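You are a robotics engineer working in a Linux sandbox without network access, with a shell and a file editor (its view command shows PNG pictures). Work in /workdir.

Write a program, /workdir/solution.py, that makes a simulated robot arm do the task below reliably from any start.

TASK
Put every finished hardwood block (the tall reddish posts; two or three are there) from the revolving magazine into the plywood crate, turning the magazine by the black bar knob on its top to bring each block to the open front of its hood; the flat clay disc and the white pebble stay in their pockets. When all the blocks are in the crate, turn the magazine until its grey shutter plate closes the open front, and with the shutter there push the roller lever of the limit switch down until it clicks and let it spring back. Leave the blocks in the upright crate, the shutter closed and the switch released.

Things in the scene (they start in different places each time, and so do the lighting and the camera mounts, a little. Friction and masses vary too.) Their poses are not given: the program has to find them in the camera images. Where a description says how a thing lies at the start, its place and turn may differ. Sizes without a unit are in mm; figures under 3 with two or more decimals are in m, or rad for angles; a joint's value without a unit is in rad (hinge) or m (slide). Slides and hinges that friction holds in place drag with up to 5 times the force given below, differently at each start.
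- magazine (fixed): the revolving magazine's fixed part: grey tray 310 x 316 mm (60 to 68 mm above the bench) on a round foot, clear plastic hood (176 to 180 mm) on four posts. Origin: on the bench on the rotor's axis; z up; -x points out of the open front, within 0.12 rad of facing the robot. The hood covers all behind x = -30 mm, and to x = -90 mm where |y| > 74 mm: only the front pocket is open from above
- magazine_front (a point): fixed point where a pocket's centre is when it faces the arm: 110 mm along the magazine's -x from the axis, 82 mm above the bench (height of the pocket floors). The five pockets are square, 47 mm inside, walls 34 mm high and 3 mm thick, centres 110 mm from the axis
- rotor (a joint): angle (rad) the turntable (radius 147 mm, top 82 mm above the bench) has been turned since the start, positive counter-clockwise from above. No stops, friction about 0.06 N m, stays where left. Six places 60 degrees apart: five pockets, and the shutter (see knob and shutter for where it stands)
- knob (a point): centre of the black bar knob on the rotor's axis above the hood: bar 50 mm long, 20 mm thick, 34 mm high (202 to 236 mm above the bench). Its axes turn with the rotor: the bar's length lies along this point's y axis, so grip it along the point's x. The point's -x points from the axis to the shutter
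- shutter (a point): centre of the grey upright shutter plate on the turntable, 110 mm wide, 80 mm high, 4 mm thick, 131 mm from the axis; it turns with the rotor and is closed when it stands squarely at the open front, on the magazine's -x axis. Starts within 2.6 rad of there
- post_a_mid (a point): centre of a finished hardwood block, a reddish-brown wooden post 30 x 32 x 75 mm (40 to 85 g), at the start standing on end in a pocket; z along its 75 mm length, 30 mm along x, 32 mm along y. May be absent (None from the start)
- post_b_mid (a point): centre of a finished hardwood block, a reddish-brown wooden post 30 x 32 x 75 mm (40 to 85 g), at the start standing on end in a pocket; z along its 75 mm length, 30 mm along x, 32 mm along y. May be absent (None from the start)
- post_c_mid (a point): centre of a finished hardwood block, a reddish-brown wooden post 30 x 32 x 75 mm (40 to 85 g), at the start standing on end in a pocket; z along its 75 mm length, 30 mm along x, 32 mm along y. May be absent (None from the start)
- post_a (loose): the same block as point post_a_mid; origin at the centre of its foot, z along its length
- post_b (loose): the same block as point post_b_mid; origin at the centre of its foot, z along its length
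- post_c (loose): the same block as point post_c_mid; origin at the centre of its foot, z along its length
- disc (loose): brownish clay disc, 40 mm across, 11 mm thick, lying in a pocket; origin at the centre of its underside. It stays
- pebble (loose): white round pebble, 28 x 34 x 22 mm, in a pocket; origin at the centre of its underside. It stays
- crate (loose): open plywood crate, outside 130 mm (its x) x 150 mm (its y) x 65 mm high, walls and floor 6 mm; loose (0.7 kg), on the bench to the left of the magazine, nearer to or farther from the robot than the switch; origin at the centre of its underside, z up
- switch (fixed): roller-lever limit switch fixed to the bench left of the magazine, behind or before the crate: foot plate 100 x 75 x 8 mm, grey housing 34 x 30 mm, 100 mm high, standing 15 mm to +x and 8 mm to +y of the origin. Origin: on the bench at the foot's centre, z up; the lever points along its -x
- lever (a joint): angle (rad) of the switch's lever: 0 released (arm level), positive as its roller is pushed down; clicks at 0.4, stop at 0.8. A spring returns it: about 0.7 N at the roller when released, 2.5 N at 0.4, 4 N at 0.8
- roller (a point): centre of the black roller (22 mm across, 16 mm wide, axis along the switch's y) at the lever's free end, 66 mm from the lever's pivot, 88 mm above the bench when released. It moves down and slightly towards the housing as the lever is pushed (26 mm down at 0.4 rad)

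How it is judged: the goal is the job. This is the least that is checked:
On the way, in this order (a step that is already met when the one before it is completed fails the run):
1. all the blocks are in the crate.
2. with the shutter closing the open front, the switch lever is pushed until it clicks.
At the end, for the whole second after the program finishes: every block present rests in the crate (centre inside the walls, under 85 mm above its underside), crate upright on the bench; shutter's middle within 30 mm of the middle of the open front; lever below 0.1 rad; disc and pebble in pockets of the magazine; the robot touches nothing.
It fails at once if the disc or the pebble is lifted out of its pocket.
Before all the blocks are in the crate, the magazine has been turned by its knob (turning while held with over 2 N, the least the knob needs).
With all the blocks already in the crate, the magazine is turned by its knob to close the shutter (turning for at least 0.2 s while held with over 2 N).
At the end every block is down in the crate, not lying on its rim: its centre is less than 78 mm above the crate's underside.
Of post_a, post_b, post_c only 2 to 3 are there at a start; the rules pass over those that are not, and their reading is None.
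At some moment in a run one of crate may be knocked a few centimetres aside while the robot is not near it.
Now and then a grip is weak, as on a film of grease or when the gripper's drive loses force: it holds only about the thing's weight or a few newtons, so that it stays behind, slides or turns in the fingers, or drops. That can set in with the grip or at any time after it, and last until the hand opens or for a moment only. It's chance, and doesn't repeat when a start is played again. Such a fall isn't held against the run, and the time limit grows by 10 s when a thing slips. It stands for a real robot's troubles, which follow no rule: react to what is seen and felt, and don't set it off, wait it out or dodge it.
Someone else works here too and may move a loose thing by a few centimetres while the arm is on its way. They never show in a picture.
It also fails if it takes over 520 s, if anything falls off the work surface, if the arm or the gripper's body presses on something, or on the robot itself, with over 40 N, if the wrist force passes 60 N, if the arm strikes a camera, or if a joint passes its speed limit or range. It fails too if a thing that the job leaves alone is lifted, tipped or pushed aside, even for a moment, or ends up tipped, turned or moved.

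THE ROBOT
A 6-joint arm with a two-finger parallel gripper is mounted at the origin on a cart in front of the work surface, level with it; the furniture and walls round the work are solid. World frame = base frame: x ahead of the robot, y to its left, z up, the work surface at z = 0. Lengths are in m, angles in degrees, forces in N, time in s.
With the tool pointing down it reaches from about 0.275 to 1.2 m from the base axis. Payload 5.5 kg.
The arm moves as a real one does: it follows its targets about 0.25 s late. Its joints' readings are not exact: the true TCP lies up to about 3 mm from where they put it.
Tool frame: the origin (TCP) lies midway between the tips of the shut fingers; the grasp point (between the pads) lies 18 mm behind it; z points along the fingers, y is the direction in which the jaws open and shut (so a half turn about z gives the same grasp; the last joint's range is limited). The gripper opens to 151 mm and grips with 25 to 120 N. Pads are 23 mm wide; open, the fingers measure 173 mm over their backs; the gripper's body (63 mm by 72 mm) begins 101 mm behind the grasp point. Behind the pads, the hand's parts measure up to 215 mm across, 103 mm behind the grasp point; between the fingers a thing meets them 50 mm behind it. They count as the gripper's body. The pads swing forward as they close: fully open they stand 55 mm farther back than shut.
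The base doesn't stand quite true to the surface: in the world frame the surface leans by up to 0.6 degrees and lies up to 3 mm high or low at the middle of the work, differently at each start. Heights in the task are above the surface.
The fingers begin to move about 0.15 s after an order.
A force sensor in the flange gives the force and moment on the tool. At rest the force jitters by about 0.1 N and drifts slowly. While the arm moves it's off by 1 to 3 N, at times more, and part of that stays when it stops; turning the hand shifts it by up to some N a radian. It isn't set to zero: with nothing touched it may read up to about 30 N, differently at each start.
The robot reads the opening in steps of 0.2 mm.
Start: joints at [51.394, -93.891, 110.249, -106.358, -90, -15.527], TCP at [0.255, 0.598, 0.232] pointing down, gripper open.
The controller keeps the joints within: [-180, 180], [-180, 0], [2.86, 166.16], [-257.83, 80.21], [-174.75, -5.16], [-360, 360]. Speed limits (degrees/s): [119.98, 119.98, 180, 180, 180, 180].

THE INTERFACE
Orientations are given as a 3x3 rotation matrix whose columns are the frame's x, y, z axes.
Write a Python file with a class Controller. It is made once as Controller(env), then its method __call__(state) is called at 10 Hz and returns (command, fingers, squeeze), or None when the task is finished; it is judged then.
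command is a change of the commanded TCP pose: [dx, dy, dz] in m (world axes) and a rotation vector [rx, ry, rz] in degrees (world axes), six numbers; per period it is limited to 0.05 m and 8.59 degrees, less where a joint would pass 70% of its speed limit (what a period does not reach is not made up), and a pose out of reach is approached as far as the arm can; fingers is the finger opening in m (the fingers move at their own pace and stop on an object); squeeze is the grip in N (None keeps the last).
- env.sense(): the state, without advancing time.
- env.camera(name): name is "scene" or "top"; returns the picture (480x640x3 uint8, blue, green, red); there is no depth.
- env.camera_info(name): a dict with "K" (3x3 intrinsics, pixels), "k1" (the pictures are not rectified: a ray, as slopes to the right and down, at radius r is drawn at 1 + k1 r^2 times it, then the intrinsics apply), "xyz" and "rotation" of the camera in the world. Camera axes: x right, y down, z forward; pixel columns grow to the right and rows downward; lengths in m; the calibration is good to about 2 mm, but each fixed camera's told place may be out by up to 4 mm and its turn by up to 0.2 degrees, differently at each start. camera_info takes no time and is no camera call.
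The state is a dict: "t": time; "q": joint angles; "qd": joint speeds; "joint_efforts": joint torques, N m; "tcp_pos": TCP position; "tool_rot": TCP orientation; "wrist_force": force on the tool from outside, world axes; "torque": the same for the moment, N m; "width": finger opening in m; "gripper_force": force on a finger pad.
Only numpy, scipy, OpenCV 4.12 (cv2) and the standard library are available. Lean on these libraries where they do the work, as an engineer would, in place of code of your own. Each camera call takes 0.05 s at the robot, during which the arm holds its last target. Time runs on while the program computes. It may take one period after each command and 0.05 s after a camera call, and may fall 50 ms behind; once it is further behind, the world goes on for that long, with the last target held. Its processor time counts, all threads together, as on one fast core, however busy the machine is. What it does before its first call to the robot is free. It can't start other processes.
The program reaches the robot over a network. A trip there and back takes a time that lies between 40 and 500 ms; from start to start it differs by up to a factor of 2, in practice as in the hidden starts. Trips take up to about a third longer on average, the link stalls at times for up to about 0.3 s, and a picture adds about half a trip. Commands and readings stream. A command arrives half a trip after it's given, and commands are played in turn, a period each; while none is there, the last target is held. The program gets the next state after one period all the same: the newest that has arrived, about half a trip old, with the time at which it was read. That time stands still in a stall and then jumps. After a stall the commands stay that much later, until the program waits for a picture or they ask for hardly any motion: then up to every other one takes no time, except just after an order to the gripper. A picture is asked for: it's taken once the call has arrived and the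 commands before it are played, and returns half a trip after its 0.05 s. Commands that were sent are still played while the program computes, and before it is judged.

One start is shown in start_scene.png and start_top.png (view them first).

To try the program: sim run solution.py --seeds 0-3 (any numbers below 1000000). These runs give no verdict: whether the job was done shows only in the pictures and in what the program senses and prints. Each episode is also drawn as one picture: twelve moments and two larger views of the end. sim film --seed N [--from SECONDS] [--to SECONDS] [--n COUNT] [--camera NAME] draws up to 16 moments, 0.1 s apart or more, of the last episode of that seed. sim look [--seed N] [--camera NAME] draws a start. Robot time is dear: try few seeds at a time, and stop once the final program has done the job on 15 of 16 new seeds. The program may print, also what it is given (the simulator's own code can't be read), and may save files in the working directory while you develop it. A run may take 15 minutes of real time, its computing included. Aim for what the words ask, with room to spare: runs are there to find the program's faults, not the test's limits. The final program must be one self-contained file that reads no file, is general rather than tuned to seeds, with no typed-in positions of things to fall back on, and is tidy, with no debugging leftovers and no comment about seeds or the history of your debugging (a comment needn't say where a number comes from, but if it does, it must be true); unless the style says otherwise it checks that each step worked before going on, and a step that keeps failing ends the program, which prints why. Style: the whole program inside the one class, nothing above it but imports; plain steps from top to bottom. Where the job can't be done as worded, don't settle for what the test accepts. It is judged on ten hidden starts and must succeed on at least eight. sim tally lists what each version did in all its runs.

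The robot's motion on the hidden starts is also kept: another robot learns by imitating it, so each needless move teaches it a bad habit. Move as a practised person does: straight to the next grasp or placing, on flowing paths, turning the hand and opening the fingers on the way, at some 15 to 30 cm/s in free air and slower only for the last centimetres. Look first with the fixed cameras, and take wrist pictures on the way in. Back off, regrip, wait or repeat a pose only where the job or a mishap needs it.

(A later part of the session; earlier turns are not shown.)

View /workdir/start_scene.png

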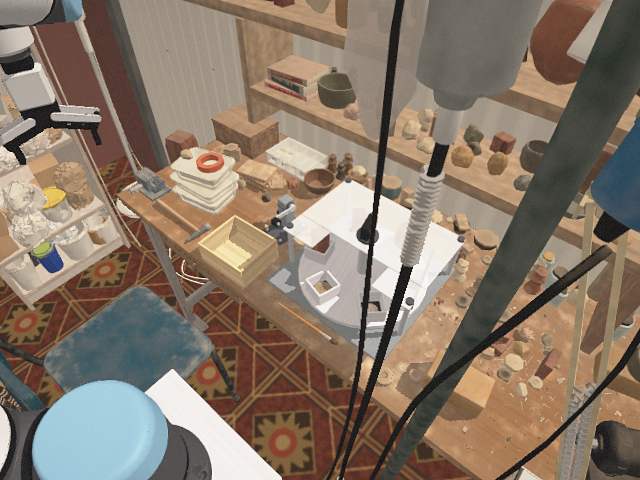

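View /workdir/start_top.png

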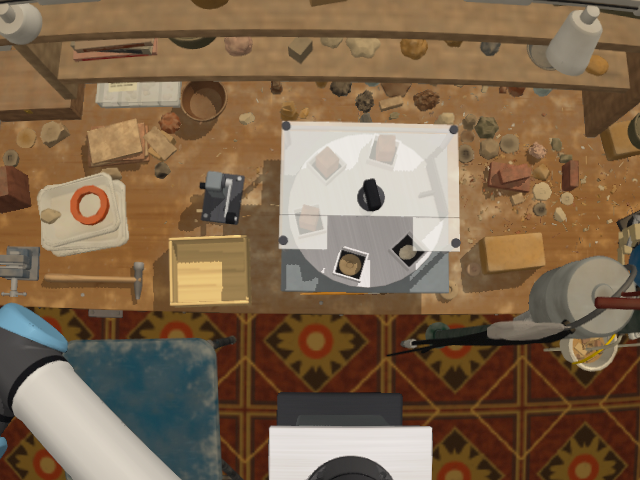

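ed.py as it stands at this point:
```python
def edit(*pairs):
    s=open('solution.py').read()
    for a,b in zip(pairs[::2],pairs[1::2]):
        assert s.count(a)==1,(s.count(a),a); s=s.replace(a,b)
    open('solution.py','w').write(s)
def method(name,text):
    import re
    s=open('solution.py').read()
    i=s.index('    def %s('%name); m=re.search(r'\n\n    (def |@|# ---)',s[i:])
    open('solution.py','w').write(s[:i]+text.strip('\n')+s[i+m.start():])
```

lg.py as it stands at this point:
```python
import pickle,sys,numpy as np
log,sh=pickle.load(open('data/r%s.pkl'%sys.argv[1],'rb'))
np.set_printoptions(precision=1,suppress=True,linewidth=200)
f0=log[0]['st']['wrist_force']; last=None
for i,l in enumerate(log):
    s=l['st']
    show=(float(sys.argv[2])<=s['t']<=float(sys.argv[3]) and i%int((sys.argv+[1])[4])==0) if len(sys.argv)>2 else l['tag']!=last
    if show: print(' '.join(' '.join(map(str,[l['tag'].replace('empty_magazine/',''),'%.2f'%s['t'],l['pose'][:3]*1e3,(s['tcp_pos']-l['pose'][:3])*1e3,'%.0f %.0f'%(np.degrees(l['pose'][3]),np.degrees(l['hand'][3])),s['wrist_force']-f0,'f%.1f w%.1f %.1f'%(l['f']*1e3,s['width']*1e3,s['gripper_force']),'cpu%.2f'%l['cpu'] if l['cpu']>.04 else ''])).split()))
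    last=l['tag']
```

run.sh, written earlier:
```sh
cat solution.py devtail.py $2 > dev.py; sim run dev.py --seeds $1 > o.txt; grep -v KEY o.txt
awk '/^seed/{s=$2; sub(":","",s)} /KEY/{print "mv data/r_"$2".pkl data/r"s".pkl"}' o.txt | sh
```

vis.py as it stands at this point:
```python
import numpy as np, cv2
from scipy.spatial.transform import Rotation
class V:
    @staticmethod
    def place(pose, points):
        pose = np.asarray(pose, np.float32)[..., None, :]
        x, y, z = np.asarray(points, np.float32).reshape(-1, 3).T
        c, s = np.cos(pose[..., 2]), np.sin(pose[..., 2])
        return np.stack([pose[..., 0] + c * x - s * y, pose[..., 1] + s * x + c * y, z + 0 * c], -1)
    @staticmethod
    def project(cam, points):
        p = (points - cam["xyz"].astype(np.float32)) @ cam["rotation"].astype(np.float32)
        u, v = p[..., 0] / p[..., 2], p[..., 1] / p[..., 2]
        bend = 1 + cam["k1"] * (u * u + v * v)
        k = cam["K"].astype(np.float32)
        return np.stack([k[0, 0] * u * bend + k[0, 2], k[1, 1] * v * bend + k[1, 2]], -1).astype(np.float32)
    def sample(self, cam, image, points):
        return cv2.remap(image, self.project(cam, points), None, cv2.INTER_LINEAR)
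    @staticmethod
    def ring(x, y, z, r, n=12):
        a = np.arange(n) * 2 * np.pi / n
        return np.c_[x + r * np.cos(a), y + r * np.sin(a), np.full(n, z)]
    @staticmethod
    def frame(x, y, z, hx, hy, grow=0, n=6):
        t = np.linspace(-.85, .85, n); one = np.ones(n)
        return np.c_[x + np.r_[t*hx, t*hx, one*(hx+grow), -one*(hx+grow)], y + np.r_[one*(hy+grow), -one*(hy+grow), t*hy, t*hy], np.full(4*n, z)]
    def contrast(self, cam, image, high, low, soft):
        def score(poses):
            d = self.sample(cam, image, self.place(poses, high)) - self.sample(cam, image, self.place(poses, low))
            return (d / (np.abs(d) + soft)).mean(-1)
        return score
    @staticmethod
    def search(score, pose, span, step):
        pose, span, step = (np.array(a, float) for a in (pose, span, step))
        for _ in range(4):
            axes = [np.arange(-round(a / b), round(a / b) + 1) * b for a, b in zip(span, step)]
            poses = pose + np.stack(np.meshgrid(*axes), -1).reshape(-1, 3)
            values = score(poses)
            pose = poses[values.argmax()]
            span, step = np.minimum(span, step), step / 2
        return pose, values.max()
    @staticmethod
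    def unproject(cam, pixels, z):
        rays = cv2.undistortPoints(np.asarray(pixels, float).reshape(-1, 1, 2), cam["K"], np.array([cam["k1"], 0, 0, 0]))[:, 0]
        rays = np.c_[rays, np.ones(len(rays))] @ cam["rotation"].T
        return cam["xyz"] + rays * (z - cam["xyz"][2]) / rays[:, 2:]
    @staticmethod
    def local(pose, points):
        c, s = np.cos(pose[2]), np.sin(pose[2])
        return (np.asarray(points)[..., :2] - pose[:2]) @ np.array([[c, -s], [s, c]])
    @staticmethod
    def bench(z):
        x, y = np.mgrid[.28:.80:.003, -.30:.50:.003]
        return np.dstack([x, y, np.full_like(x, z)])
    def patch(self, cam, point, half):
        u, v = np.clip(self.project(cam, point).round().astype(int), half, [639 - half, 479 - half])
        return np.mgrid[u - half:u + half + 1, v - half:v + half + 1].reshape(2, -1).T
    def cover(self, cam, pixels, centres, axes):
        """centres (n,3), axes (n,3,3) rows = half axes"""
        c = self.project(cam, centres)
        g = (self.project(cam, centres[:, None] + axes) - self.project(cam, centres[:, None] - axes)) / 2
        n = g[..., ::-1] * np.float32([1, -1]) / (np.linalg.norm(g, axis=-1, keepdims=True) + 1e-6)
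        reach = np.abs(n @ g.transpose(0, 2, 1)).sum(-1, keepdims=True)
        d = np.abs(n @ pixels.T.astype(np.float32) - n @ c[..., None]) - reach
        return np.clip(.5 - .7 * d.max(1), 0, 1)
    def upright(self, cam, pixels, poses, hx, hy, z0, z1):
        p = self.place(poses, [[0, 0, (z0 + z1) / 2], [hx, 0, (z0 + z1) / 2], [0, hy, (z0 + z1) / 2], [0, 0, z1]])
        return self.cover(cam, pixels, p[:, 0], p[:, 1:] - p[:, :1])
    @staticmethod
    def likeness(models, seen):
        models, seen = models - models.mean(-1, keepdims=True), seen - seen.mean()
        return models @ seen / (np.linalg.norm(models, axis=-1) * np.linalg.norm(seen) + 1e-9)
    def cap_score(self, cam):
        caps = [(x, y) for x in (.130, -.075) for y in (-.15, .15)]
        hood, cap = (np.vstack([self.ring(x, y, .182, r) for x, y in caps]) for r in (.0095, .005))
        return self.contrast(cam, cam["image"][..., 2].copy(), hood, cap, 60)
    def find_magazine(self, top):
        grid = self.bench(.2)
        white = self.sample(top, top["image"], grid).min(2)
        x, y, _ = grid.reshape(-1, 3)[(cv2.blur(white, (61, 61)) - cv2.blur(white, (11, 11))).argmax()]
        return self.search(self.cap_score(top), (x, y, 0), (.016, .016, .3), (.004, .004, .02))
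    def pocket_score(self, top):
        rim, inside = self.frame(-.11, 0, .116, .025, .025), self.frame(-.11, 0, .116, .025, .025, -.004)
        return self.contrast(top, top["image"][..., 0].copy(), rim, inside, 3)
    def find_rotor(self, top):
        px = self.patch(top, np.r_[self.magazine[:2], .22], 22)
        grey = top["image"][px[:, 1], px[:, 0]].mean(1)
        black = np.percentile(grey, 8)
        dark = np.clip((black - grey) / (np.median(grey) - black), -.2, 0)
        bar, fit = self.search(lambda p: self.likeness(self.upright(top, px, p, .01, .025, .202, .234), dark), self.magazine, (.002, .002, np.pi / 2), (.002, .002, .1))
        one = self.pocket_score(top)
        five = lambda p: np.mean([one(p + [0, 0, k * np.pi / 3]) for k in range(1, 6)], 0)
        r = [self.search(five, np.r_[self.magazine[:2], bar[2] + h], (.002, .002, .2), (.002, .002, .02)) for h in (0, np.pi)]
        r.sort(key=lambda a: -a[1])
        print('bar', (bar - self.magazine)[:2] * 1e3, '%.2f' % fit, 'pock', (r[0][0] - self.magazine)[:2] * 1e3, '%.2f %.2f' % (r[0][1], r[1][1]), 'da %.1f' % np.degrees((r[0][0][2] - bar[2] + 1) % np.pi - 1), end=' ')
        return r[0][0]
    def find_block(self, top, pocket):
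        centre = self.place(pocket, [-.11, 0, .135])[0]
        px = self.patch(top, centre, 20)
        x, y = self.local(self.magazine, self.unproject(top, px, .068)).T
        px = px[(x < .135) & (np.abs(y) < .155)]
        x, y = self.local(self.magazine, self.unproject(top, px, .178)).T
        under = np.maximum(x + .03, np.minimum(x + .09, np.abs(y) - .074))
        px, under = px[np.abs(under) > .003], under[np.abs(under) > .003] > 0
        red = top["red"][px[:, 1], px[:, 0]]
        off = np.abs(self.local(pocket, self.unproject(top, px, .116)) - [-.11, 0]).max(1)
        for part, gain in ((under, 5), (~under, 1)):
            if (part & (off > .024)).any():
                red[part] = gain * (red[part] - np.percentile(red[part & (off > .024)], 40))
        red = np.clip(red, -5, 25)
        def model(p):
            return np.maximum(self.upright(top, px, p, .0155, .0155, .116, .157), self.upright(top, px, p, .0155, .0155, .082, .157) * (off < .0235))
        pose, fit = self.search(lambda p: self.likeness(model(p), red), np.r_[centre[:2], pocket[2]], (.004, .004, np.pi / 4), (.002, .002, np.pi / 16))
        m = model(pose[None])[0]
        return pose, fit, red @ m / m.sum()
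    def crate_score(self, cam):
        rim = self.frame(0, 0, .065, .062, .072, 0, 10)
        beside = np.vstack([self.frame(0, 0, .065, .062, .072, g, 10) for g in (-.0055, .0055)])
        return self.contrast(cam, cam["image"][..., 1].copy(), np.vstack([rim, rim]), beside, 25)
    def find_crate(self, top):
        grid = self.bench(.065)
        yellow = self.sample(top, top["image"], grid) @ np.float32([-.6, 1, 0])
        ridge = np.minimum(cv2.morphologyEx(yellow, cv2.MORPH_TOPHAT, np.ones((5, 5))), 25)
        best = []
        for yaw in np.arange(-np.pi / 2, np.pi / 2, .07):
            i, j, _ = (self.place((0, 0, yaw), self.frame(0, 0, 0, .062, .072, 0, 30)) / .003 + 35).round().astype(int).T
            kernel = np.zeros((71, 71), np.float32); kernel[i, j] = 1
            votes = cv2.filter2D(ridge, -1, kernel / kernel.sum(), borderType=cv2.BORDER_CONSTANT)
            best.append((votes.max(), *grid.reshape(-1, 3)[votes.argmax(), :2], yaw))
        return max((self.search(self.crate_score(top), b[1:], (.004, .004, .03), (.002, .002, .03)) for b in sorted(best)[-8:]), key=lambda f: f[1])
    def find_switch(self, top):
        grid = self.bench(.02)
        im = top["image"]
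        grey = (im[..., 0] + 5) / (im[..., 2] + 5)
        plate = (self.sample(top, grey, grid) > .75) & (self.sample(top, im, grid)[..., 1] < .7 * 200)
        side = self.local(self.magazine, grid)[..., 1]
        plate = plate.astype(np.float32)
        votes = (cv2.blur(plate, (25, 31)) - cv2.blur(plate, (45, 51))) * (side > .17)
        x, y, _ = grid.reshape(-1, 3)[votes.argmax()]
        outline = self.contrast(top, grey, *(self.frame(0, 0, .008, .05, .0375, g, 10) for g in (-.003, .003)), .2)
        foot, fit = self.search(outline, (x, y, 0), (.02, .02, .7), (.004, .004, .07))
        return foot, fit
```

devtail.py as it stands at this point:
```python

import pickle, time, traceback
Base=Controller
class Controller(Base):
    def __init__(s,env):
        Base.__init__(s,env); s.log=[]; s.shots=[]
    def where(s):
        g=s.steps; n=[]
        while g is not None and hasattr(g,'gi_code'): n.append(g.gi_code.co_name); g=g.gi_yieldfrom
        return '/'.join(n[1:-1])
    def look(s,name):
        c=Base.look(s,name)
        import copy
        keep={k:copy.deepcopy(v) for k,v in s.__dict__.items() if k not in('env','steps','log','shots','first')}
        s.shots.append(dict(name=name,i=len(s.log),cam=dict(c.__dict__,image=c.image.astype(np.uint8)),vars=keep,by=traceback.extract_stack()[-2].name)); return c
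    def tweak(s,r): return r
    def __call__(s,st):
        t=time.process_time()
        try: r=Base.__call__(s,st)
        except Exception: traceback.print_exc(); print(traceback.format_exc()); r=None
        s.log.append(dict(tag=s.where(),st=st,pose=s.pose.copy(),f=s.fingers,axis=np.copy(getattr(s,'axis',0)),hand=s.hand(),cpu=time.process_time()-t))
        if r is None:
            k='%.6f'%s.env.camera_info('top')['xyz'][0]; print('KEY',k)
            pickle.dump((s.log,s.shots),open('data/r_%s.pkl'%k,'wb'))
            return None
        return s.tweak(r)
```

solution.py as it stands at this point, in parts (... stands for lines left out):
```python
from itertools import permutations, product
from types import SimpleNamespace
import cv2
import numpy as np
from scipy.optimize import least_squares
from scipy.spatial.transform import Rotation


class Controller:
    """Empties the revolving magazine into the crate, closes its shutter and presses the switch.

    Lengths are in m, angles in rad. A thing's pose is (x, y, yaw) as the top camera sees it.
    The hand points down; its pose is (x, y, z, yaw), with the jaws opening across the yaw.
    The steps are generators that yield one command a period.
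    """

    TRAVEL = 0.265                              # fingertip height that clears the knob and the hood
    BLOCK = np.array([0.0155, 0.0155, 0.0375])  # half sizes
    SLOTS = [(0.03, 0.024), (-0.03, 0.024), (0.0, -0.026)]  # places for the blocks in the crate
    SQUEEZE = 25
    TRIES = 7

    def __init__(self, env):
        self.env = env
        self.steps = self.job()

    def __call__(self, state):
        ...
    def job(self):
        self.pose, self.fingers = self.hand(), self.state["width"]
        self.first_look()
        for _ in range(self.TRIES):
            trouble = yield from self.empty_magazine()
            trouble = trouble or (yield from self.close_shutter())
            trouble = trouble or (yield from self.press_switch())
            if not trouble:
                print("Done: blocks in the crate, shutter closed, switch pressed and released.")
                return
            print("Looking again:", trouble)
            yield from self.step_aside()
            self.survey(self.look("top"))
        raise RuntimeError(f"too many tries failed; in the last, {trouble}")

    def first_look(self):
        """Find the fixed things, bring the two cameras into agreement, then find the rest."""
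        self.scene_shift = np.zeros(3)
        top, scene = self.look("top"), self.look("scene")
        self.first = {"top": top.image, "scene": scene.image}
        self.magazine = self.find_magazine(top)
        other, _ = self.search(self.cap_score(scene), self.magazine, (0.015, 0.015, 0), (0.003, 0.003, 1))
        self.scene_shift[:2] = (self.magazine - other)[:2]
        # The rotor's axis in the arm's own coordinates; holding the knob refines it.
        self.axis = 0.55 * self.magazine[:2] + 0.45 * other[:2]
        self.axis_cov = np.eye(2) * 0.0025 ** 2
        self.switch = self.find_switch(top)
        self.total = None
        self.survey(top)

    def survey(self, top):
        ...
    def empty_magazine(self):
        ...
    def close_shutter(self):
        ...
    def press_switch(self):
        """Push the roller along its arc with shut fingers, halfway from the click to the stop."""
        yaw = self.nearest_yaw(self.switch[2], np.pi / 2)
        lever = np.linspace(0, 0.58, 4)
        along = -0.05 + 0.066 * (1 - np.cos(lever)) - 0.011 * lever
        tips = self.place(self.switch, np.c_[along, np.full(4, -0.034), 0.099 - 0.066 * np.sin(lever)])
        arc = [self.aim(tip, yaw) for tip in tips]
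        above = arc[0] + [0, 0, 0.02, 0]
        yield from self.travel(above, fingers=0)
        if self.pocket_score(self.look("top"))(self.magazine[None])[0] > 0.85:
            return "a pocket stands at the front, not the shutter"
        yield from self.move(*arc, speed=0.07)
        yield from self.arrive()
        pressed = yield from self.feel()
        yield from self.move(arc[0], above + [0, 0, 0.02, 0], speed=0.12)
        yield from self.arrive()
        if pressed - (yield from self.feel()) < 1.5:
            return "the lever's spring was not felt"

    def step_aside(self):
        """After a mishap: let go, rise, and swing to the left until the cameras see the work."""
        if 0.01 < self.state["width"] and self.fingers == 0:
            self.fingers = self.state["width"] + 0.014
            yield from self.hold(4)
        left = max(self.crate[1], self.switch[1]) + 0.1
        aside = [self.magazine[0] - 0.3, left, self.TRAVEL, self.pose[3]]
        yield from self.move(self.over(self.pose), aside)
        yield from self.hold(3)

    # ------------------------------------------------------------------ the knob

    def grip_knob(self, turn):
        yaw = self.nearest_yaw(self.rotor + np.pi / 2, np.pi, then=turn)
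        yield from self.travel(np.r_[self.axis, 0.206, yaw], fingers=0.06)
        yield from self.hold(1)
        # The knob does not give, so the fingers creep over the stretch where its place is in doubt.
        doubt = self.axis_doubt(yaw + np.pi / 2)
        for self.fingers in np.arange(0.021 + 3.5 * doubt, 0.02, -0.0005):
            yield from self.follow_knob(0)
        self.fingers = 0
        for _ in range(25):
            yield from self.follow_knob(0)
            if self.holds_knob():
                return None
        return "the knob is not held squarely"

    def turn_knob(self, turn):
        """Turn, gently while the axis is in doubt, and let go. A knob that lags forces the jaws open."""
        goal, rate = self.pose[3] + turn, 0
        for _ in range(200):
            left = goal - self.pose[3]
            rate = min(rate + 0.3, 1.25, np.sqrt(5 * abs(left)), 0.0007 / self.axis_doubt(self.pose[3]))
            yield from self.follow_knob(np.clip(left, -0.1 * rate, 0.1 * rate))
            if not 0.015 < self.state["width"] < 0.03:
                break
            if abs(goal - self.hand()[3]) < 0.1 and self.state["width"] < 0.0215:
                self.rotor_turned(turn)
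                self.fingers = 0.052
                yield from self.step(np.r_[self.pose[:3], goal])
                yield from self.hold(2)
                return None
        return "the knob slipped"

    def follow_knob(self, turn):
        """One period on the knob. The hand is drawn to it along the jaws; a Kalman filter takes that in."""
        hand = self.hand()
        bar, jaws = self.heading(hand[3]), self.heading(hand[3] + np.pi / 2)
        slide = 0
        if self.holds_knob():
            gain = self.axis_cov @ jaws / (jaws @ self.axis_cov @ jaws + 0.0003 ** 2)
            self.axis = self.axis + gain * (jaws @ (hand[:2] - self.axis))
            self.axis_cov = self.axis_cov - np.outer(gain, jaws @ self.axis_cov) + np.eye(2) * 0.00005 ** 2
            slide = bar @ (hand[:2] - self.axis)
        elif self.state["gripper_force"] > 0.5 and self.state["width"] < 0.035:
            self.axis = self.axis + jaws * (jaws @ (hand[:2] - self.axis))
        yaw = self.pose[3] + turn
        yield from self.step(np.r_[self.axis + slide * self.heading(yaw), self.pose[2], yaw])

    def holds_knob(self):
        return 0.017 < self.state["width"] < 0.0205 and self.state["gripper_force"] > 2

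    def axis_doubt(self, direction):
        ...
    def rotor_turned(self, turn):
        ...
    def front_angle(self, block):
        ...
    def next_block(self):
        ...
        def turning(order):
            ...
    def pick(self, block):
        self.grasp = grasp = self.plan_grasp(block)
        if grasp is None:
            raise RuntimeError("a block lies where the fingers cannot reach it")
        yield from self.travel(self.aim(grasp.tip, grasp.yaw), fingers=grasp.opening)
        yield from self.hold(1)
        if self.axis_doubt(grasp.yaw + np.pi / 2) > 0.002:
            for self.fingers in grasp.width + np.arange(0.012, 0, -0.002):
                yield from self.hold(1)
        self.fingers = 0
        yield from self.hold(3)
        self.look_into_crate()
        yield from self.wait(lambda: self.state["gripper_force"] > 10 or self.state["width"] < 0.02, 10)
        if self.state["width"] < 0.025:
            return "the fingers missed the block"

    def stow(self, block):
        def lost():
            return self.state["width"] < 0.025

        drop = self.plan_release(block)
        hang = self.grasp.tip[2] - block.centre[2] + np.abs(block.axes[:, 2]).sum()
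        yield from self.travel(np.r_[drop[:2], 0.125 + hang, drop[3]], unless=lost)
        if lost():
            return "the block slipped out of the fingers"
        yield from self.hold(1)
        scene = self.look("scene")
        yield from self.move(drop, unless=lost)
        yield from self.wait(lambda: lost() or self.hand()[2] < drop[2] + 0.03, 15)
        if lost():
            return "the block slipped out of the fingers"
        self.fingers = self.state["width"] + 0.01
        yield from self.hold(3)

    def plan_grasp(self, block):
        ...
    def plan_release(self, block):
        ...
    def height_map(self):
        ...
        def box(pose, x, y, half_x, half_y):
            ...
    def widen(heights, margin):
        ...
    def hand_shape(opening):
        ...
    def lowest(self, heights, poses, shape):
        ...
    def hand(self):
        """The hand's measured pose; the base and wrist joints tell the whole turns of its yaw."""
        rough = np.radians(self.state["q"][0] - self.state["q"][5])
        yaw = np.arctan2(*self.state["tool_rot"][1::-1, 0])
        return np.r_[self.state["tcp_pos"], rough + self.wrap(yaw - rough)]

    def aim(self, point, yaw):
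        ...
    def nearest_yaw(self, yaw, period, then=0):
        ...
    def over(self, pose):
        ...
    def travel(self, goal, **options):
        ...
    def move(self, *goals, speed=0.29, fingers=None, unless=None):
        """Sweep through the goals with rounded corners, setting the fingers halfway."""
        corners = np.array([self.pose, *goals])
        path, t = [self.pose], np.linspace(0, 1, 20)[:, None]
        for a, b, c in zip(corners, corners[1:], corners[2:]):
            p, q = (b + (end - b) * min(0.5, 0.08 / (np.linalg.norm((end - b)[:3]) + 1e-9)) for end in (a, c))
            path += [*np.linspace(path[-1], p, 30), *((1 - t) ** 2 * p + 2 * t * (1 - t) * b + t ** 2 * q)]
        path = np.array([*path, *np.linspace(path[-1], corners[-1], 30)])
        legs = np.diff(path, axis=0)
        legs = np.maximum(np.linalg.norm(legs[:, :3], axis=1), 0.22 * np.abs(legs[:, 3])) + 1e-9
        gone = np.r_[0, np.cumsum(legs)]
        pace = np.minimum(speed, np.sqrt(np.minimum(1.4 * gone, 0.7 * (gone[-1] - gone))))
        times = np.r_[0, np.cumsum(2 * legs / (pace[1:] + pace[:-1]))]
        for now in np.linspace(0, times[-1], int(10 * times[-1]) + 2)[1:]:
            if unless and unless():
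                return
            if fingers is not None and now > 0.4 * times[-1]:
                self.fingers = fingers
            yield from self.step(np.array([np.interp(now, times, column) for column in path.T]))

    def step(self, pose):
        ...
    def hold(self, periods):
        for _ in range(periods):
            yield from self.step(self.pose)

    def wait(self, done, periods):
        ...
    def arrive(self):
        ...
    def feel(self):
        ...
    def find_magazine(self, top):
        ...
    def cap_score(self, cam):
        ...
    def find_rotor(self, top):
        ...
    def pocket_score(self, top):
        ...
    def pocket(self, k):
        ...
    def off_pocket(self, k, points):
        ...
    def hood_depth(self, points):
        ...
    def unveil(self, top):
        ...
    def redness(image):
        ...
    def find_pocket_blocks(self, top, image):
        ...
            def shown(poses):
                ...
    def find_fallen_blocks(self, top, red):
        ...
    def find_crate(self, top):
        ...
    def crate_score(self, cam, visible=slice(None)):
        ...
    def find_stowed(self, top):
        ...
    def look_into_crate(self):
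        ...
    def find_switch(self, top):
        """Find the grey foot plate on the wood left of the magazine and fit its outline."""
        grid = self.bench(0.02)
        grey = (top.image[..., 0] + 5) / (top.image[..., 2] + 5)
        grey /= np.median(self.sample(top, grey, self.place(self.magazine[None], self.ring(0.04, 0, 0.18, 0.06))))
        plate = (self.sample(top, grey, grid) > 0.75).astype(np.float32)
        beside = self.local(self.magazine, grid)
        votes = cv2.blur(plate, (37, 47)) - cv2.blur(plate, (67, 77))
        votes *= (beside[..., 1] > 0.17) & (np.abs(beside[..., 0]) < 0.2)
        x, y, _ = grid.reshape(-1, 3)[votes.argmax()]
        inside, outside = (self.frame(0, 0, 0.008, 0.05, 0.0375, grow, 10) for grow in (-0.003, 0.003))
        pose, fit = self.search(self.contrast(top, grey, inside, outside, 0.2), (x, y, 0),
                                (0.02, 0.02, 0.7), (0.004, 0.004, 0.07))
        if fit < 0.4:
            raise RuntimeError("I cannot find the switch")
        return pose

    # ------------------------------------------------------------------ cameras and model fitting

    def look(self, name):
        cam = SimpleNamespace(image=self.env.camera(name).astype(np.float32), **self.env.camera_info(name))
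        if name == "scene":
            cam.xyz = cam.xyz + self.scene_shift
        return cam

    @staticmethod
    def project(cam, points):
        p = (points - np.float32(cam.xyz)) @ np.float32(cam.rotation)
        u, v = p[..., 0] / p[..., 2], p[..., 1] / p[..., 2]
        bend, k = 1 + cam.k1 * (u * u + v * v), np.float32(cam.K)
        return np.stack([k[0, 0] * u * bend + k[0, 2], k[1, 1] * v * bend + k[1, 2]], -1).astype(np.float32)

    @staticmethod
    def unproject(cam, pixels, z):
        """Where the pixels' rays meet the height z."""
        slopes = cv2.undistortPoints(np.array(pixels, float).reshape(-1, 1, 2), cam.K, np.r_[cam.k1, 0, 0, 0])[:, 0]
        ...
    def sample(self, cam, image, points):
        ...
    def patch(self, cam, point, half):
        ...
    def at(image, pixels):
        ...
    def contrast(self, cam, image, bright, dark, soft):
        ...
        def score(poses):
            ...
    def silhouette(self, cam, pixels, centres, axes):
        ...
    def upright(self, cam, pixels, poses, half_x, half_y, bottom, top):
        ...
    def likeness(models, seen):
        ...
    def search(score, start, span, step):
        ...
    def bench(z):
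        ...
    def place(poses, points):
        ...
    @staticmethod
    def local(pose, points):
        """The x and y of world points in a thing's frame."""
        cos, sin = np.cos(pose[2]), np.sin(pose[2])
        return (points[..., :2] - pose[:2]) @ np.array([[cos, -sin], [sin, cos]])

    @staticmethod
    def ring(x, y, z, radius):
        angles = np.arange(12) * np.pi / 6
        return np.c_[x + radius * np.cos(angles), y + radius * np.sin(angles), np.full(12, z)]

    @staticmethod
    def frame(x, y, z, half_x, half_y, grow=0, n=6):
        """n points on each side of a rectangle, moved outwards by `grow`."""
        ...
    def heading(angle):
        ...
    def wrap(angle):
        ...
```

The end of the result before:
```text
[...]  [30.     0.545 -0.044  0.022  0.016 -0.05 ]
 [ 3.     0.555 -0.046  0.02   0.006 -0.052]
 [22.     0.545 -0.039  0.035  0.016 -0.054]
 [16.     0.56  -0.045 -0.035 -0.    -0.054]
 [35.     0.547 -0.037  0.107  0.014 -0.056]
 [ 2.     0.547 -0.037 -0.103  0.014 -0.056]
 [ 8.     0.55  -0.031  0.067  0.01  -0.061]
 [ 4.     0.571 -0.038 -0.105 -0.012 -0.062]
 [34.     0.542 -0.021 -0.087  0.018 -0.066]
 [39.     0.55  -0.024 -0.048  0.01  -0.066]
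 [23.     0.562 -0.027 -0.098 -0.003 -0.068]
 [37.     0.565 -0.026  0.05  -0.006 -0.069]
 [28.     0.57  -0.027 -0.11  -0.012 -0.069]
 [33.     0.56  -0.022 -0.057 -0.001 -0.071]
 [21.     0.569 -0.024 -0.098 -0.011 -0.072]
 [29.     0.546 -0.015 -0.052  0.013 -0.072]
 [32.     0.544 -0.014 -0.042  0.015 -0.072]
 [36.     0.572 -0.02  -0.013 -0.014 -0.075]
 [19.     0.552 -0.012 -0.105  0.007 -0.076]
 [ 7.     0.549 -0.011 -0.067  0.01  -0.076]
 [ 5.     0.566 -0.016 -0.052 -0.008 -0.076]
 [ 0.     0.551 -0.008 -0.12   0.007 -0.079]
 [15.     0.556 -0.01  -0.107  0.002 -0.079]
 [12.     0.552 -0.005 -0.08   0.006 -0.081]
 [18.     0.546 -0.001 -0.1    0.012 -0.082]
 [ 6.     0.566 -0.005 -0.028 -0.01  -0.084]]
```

```bash
cd /workdir; cat > t8.py <<'E'
exec(open('t7.py').read().split('r=least')[0])
from scipy.optimize import minimize
best=None
rng=np.random.default_rng(0)
for k in range(12):
    p0=np.array([.358,-.225,.04,.66,.78,.016,.63,.01,.60])+rng.normal(0,.003,9)
    r=least_squares(res,p0,diff_step=2e-3,x_scale=.01,bounds=(p0-.04,p0+.04))
    if best is None or r.cost<best.cost: best=r
print(best.x.round(4),best.fun.round(1))
cv2.imwrite('a.png',grid([D[i]['scene'][0:300,280:640] for i in (25,1,27,31,9,20,6,18)]+[D[i]['top'][100:400,280:640] for i in (25,1,27,6)],4))
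E
python3 t8.py; sim film --seed 1 --from 4.4 --to 4.8 --n 4 --camera top
```

View /workdir/a.png

```text
[ 0.3618 -0.2076  0.039   0.659   0.7682  0.0176  0.637   0.0103  0.6009] [-0.7 -0.9 -0.2 -0.  -0.1 -2.1 -2.7  4.1  3.7 -0.7 -1.8  0.5 -0.6 -1.1
 -1.4  0.6 -2.2  2.1  0.5 -1.4 -0.5  0.2  0.6  1.2]
picture: /workdir/pics/part_0_1.png
```

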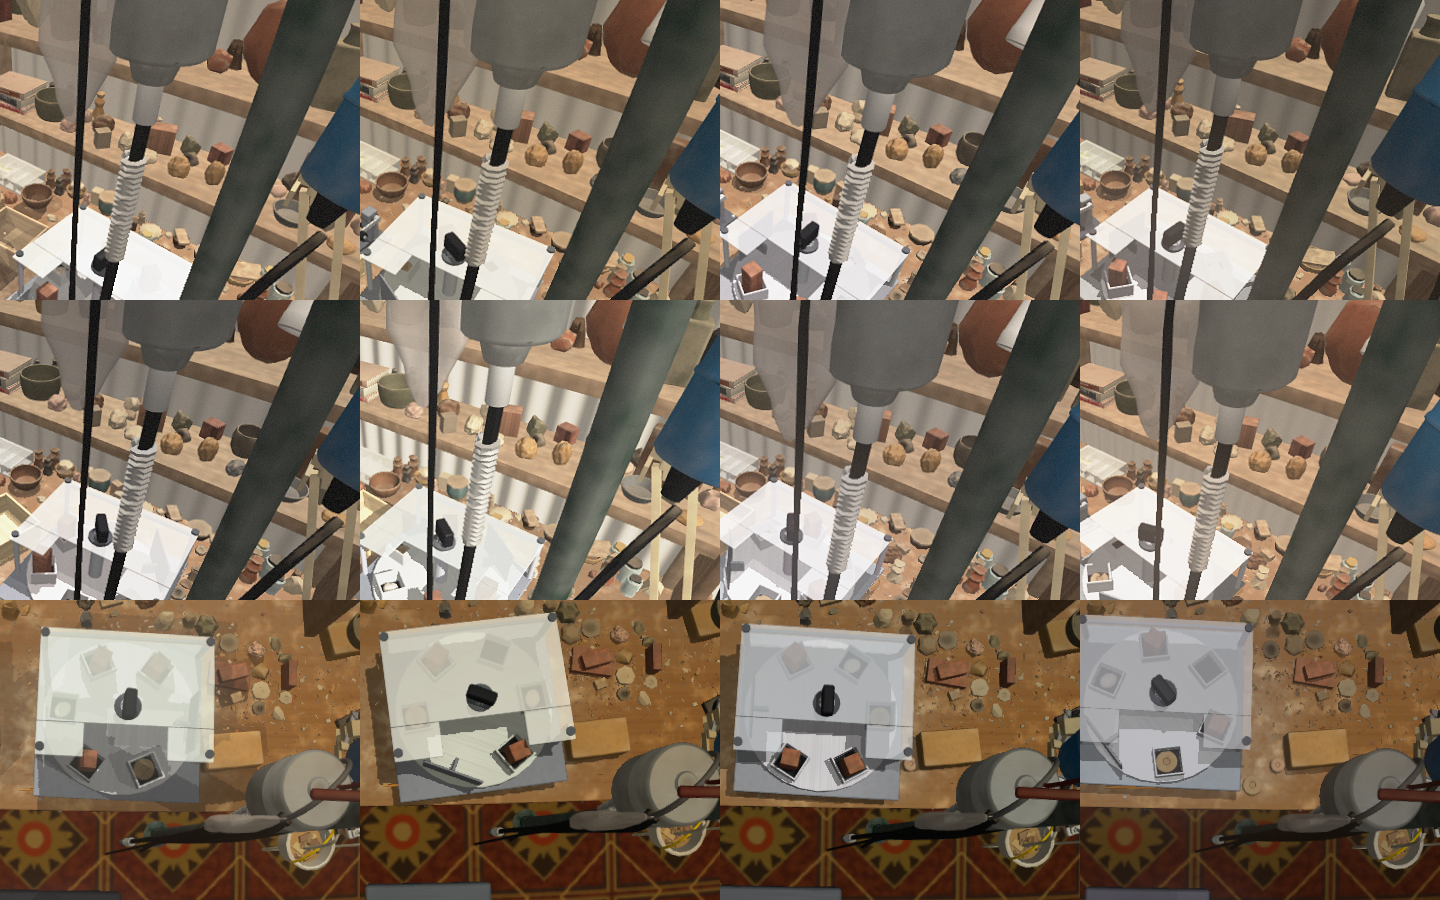

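```bash
cd /workdir; python3 - <<'E'
from ed import *
edit('''    The steps are generators that yield one command a period.
''','''    The steps are generators that yield one command a period.

    A motor hangs just over the forearm when the hand is at the knob. So the hand comes and goes
    there on the level, with the jaws wide open, which draws the pads up clear of the knob.
''',
'''    TRAVEL = 0.265                              # fingertip height that clears the knob and the hood
''','''    KNOB_Z = 0.197                              # TCP height at the knob
    EMPTY_Z = 0.22                              # TCP height at which the fingers clear the hood
    CARRY_Z = 0.25                              # TCP height at which a held block clears the hood
''',
'''        yield from self.travel(above, fingers=0)
''','''        yield from self.travel(above, fingers=0, clear=0.11)
''',
'''        yield from self.travel(np.r_[self.axis, 0.206, yaw], fingers=0.06)
        yield from self.hold(1)
''','''        goal = np.r_[self.axis, self.KNOB_Z, yaw]
        level = goal + (self.pose - goal) * [1, 1, 0, 1] * min(0.5, 0.12 / self.from_knob())

        def fingers():
            if self.from_knob() < 0.03:
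                return 0.045
            return 0.151 if self.pose[2] > 0.11 else self.fingers

        yield from self.move(*self.rise(), level, goal, fingers=fingers)
        yield from self.hold(3)
''',
'''                self.fingers = 0.052
                yield from self.step(np.r_[self.pose[:3], goal])
                yield from self.hold(2)
                return None
        return "the knob slipped"
''','''                yield from self.follow_knob(goal - self.pose[3])
                return (yield from self.release_knob())
        return "the knob slipped"

    def release_knob(self):
        held, self.fingers = self.state["width"], 0.151
        yield from self.hold(4)
        if not (yield from self.wait(lambda: self.state["width"] > min(held + 0.003, 0.1), 30)):
            raise RuntimeError("the fingers do not open")
''',
"fingers=grasp.opening)","fingers=grasp.opening, clear=0.085)",
'''        yield from self.travel(np.r_[drop[:2], 0.125 + hang, drop[3]], unless=lost)
''','''        out = self.level(self.pose, max(self.CARRY_Z, self.pose[2] + 0.04))
        if block.in_pocket:
            out[:2] -= 0.012 * self.heading(self.magazine[2])
        yield from self.move(self.pose + [0, 0, 0.07 * block.in_pocket, 0], out, self.level(drop, self.CARRY_Z),
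                             self.level(drop, 0.125 + hang), unless=lost)
''',
'''            if fingers is not None and now > 0.4 * times[-1]:
                self.fingers = fingers
''','''            if fingers:
                self.fingers = fingers()
''',"rounded corners, setting the fingers halfway.","rounded corners; `fingers` gives the opening on the way.")
method('step_aside','''
    def step_aside(self):
        """After a mishap: let go, rise, and swing to the left until the cameras see the work."""
        if self.from_knob() < 0.02:
            yield from self.release_knob()
            way = [self.pose + [0, 0.15, 0, 0]]
        else:
            self.fingers = max(self.state["width"] + 0.01, 0.04)
            yield from self.hold(3)
            way = self.rise()
        left = max(self.crate[1], self.switch[1]) + 0.1
        yield from self.move(*way, [self.magazine[0] - 0.3, left, self.CARRY_Z, self.pose[3]])
        yield from self.hold(2)
''')
method('over','''
    def from_knob(self):
        return np.linalg.norm(self.pose[:2] - self.axis)

    @staticmethod
    def level(pose, z):
        return np.r_[pose[:2], z, pose[3]]

    def rise(self):
        """The way point above the hand, if it stands too low to set off."""
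        return [self.level(self.pose, self.EMPTY_Z + 0.015)] if self.pose[2] < self.KNOB_Z - 0.005 else []
''')
method('travel','''
    def travel(self, goal, fingers, clear):
        """Across and down in one sweep with an empty hand, setting the fingers once `clear` of the knob."""
        above = self.level(goal, max(self.EMPTY_Z, goal[2] + 0.06))
        way = self.rise()
        if self.from_knob() < 0.02:
            span = np.linalg.norm((goal - self.pose)[:2])
            if span < 0.16:
                above[2] = self.KNOB_Z
            else:
                way = [self.level(self.pose + (goal - self.pose) * 0.12 / span, self.KNOB_Z)]
        yield from self.move(*way, above, goal, fingers=lambda: fingers if self.from_knob() > clear else self.fingers)
        self.fingers = fingers
''')
E
cat > clr.py <<'E'
import pickle,sys,numpy as np
a=np.linspace(0,6.28,40)
def clear(x,y,z):
    R=np.hypot(x,y); q=np.arctan2(y,x)-np.arcsin(.174/R); r0=np.sqrt(R*R-.174**2)-.1195
    P=np.vstack([np.c_[r*np.cos(a),a*0+l,r*np.sin(a)] for r,l in((.033,-.023),(.046,-.008),(.05,.01),(.05,.03),(.05,.06))]+[np.c_[a*0-d,.039+.046*np.cos(a),.32*d+.048*np.sin(a)] for d in(.03,.06,.09,.12)])
    X=(P[:,0]+r0)*np.cos(q)-P[:,1]*np.sin(q)-.362; Y=(P[:,0]+r0)*np.sin(q)+P[:,1]*np.cos(q)+.208; Z=.655-(P[:,2]+z+.399)
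    f=lambda h,Z:np.where((h>0)&(Z>0),np.hypot(h,Z),np.maximum(h,Z)).min()*1e3
    return f(np.hypot(X,Y)-.04,Z),f(np.maximum(abs(X),abs(Y))-.04,Z),f(np.hypot(X,Y)-.01,Z*0-1)
if __name__=='__main__':
  for s in sys.argv[1:]:
    log,_=pickle.load(open(f'data/r{s}.pkl','rb')); o={}
    for l in log:
        k='high' if l['hand'][2]>.2 else 'low'
        o[k]=np.minimum(o.get(k,999),clear(*l['hand'][:3]))
    print(s,{k:v.round(0) for k,v in o.items()})
E
sh run.sh 1; python3 clr.py 1; python3 lg.py 1
```

```text
seed 1: stopped at 5.43 s: the arm or the gripper's body pressed on something with over 40 N (arm forearm on hanging_motor_grey_c1) (5.43 s, 0.22 s of it while the program computed)
  peaks (forces smoothed over 0.04 s; joint_speed as a share of its limit): {'wrist_N': 1.0, 'joint_speed': 0.29}
seed 1 drawn, picture: /workdir/pics/film_44_1.png
1 run
Traceback (most recent call last):
  File "/workdir/clr.py", line 11, in <module>
    log,_=pickle.load(open(f'data/r{s}.pkl','rb')); o={}
                      ~~~~^^^^^^^^^^^^^^^^^^^^^^^
FileNotFoundError: [Errno 2] No such file or directory: 'data/r1.pkl'
Traceback (most recent call last):
  File "/workdir/lg.py", line 2, in <module>
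    log,sh=pickle.load(open('data/r%s.pkl'%sys.argv[1],'rb'))
                       ~~~~^^^^^^^^^^^^^^^^^^^^^^^^^^^^^^^^^
FileNotFoundError: [Errno 2] No such file or directory: 'data/r1.pkl'
```

View /workdir/pics/film_44_1.png

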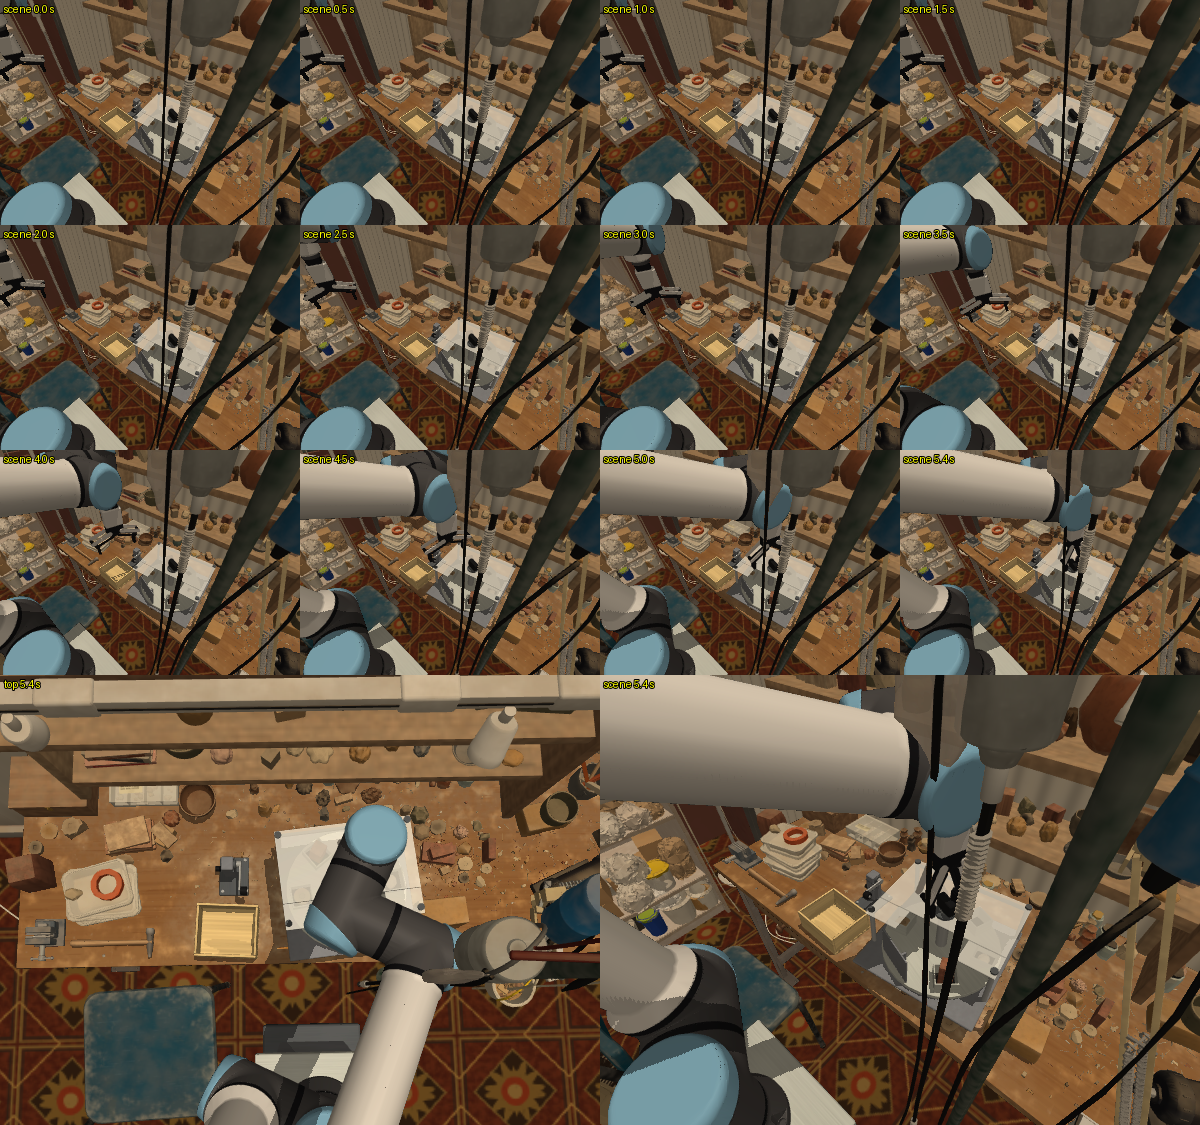

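```bash
cd /workdir; python3 - <<'E'
from ed import *
edit('''    there on the level, with the jaws wide open, which draws the pads up clear of the knob.
''','''    there on the level, with the jaws wide open, which draws the pads up clear of the knob; and
    where that is not enough it leans a few degrees about its pads, taking the forearm to the left.
''',
'''        self.pose, self.fingers = self.hand(), self.state["width"]''','''        self.pose, self.lean, self.fingers = self.hand(), 0.0, self.state["width"]''',
'''        self.switch = self.find_switch(top)
''','''        self.switch = self.find_switch(top)
        self.motor = self.find_motor(top)
''',
'''            if not 0.015 < self.state["width"] < 0.03:
                break
            if abs(goal - self.hand()[3]) < 0.1 and self.state["width"] < 0.0215:''','''            if not -0.005 < self.knob_gap() < 0.008:
                break
            if abs(goal - self.hand()[3]) < 0.1 and self.knob_gap() < 0.0015:''',
'''        return 0.017 < self.state["width"] < 0.0205 and self.state["gripper_force"] > 2
''','''        return -0.004 < self.knob_gap() < 0.0005 and self.state["gripper_force"] > 2

    def knob_gap(self):
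        """How much wider the jaws stand than the bar, allowing for the hand's lean."""
        return self.state["width"] - 0.02 - 0.031 * abs(self.state["tool_rot"][2, 1])
''',
'''            out[:2] -= 0.012 * self.heading(self.magazine[2])
''','''            out[0] -= np.clip(0.028 - self.motor_gap(out[None], 0)[0], 0, 0.03)
''',
'''        return np.r_[self.state["tcp_pos"], rough + self.wrap(yaw - rough)]
''','''        upright = self.state["tcp_pos"] - 0.02 * (self.state["tool_rot"][:, 2] + [0, 0, 1])
        return np.r_[upright, rough + self.wrap(yaw - rough)]

    def tool(self, pose, lean):
        """The TCP's place and turn for a pose with the hand leaning about its pads."""
        tilt = Rotation.from_rotvec(lean * np.cross([0, 0, 1], self.LEAN_TO))
        return pose[:3] + [0, 0, 0.02] - tilt.apply([0, 0, 0.02]), tilt * Rotation.from_euler("z", pose[3])

    def motor_gap(self, poses, lean):
        """The distance between the hanging motor and the drum at the forearm's end, for each pose."""
        wrist = poses[:, :3] + [0, 0, 0.02 + 0.379 * np.cos(lean)] + 0.379 * np.sin(lean) * self.LEAN_TO
        x, y, z = wrist.T[..., None]
        base = np.arctan2(y, x) - np.arcsin(0.174 / np.hypot(x, y))
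        dx, dy, dz = self.motor[:, 0] - x, self.motor[:, 1] - y, self.motor[:, 2] - z
        radial = np.hypot(dx * np.cos(base) + dy * np.sin(base) + 0.12, dz) - 0.03
        axial = dx * np.sin(base) - dy * np.cos(base) - 0.178
        return np.hypot(np.maximum(radial, 0), np.maximum(axial, 0)).min(1, initial=1) - 0.02

    def leans(self, poses):
        """The least lean that keeps the forearm 1 cm off the motor, eased in and out along a path."""
        choices = np.linspace(0, 0.25, 26)
        gaps = np.array([self.motor_gap(poses, lean) for lean in choices])
        need = np.r_[self.lean, choices[np.minimum(gaps, 0.01).argmax(0)]]
        knots = [0, len(poses)]
        while True:
            eased = np.interp(np.arange(len(need)), knots, need[knots])
            if (need - eased).max() < 0.002:
                return eased[1:]
            knots = sorted([*knots, (need - eased).argmax()])
''',
'''    SQUEEZE = 25
''','''    LEAN_TO = np.array([0.28, 0.96, 0])         # the arm's left when it reaches for the knob
    SQUEEZE = 25
''',
'''        for now in np.linspace(0, times[-1], int(10 * times[-1]) + 2)[1:]:
''','''        ticks = np.linspace(0, times[-1], int(10 * times[-1]) + 2)[1:]
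        poses = np.column_stack([np.interp(ticks, times, column) for column in path.T])
        for pose, lean in zip(poses, self.leans(poses)):
''',"self.step(np.array([np.interp(now, times, column) for column in path.T]))","self.step(pose, lean)",
"self.pose[2], yaw])\n","self.pose[2], yaw], self.lean)\n","self.step(self.pose)","self.step(self.pose, self.lean)",
'''        grey = (top.image[..., 0] + 5) / (top.image[..., 2] + 5)
        grey /= np.median(self.sample(top, grey, self.place(self.magazine[None], self.ring(0.04, 0, 0.18, 0.06))))
''','''        grey = self.greyness(top)
''',
'''            raise RuntimeError("I cannot find the switch")
        return pose
''','''            raise RuntimeError("I cannot find the switch")
        return pose

    def find_motor(self, top):
        """Points on the grey motor that hangs right of the magazine and on the shaft below it, if it is there."""
        radius, bottom, lid = 0.039, 0.657, 0.768
        inside, outside = (np.vstack([self.ring(0, 0, bottom, r, 32)[:11], self.ring(0, 0, lid, r, 32)[-4:],
                                      np.linspace((r, 0, bottom), (r, 0, lid), 5)])
                           for r in (radius - 0.003, radius + 0.003))
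        score = self.contrast(top, np.minimum(self.greyness(top), 0.85), inside, outside, 0.2)
        (x, y, _), fit = self.search(score, self.magazine * [1, 1, 0] - [0.2, 0.18, 0], (0.1, 0.09, 0), (0.003, 0.003, 1))
        if fit < 0.35:
            return np.zeros((0, 3))
        return np.vstack([self.ring(x, y, z, radius + 0.002, 20) for z in np.linspace(bottom - 0.004, lid, 7)]
                         + [self.ring(x, y, z, 0.018) for z in np.arange(bottom, 0.45, -0.02)])

    def greyness(self, top):
        """Blue over red: 1 for things as grey as the hood, about half that for wood."""
        ratio = (top.image[..., 0] + 5) / (top.image[..., 2] + 5)
        hood = self.place(self.magazine[None], self.ring(0.04, 0, 0.18, 0.06))
        return ratio / np.median(self.sample(top, ratio, hood))
''',
'''    def ring(x, y, z, radius):
        angles = np.arange(12) * np.pi / 6''','''    def ring(x, y, z, radius, n=12):
        angles = np.arange(n) * 2 * np.pi / n''',"np.full(12, z)","np.full(n, z)")
method('step','''
    def step(self, pose, lean):
        (old_place, old_turn), (place, turn) = self.tool(self.pose, self.lean), self.tool(pose, lean)
        self.pose, self.lean = pose, lean
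        command = np.r_[place - old_place, (turn * old_turn.inv()).as_rotvec(degrees=True)]
        yield command, float(self.fingers), self.SQUEEZE
''')
s=open('devtail.py').read()
s=s.replace('''        if r is None:
            k='%.6f'%s.env.camera_info('top')['xyz'][0]; print('KEY',k)
            pickle.dump((s.log,s.shots),open('data/r_%s.pkl'%k,'wb'))
            return None
''','''        if len(s.log)==1:
            k='%.6f'%s.env.camera_info('top')['xyz'][0]; print('KEY',k); s.file=open('data/r_%s.pkl'%k,'wb'); s.n=0
        pickle.dump((s.log[-1:],s.shots[s.n:]),s.file); s.file.flush(); s.n=len(s.shots)
        if r is None:
            print('felt-seen',((s.axis-s.log[0]['axis'])*1e3).round(1),'felt-top',((s.axis-s.magazine[:2])*1e3).round(1),'maxlean %.1f'%np.degrees(max(l['lean'] for l in s.log)),'n',s.total)
            return None
''').replace("'first')","'first','file')").replace("f=s.fingers,","f=s.fingers,lean=s.lean,")
open('devtail.py','w').write(s)
open('ld.py','w').write('''import pickle
def ld(s):
    f=open(f'data/r{s}.pkl','rb'); L=[];S=[]
    while True:
        try: a,b=pickle.load(f)
        except EOFError: return L,S
        L+=a;S+=b
''')
for n,a,b in(('lg.py',"pickle.load(open('data/r%s.pkl'%sys.argv[1],'rb'))","ld(sys.argv[1])"),('clr.py',"pickle.load(open(f'data/r{s}.pkl','rb'))","ld(s)")):
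    t=open(n).read(); open(n,'w').write("from ld import ld\n"+t.replace(a,b).replace("'cpu%.2f'","'L%.1f'%np.degrees(l['lean']),'cpu%.2f'"))
E
cat > t5.py <<'E'
exec(open('t4.py').read().split('av=')[0])
for i,d in enumerate(D):
    s=C(Env(d)); s.f=[]; s.first_look(); s.lean=0
    print(i,'%.2f'%s.f[3],s.motor[:20].mean(0)[:2]*1e3,np.degrees(s.leans(np.array([[*s.axis,.197,0]]))),end=' | ')
E
python3 t5.py
```

```text
0 0.64 [ 362.63 -206.38] [0.] | 1 0.64 [ 364.5 -199.5] [6.3] | 2 0.64 [ 361.13 -206.25] [1.15] | 3 0.63 [ 354.88 -207.75] [1.15] | 4 0.65 [ 360.75 -201.62] [0.57] | 5 0.65 [ 359.12 -206.5 ] [0.] | 6 0.61 [ 366.25 -206.75] [0.] | 7 0.65 [ 357.5  -208.25] [0.] | 8 0.64 [ 362.   -203.25] [0.57] | 9 0.65 [ 371.   -200.75] [4.58] | 10 0.63 [ 366.   -207.75] [2.86] | 11 0.63 [ 353.63 -200.5 ] [2.29] | 12 0.65 [ 353.5 -197. ] [0.] | 13 0.64 [ 364.88 -204.38] [4.01] | 14 0.63 [ 357.5 -197. ] [4.01] | 15 0.61 [ 359.87 -207.  ] [0.] | 16 0.65 [ 360.5  -204.13] [1.72] | 17 0.63 [ 355.38 -207.13] [1.72] | 18 0.64 [ 356.5  -198.63] [0.] | 19 0.65 [ 357.62 -199.75] [0.] | 20 0.59 [ 356.38 -203.63] [3.44] | 21 0.65 [ 368.75 -199.75] [0.] | 22 0.66 [ 362.   -205.12] [1.72] | 23 0.64 [ 358.25 -203.62] [0.] | 24 0.64 [ 353.62 -202.75] [2.86] | 25 0.61 [ 365. -204.] [8.59] | 26 0.64 [ 357.75 -197.75] [4.01] | 27 0.65 [ 359.63 -207.25] [3.44] | 28 0.63 [ 357.12 -200.  ] [0.] | 29 0.64 [ 361.  -196.5] [0.] | 30 0.63 [ 353.   -201.87] [2.29] | 31 0.65 [ 356.75 -203.87] [3.44] | 32 0.64 [ 358.25 -199.13] [0.] | 33 0.64 [ 366.25 -202.87] [0.] | 34 0.61 [ 358.38 -207.37] [0.] | 35 0.63 [ 360.5  -206.12] [1.15] | 36 0.61 [ 363.75 -207.5 ] [0.] | 37 0.65 [ 364.5  -196.38] [0.57] | 38 0.61 [ 357.25 -195.38] [4.01] | 39 0.66 [ 355.87 -208.  ] [0.] |
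```

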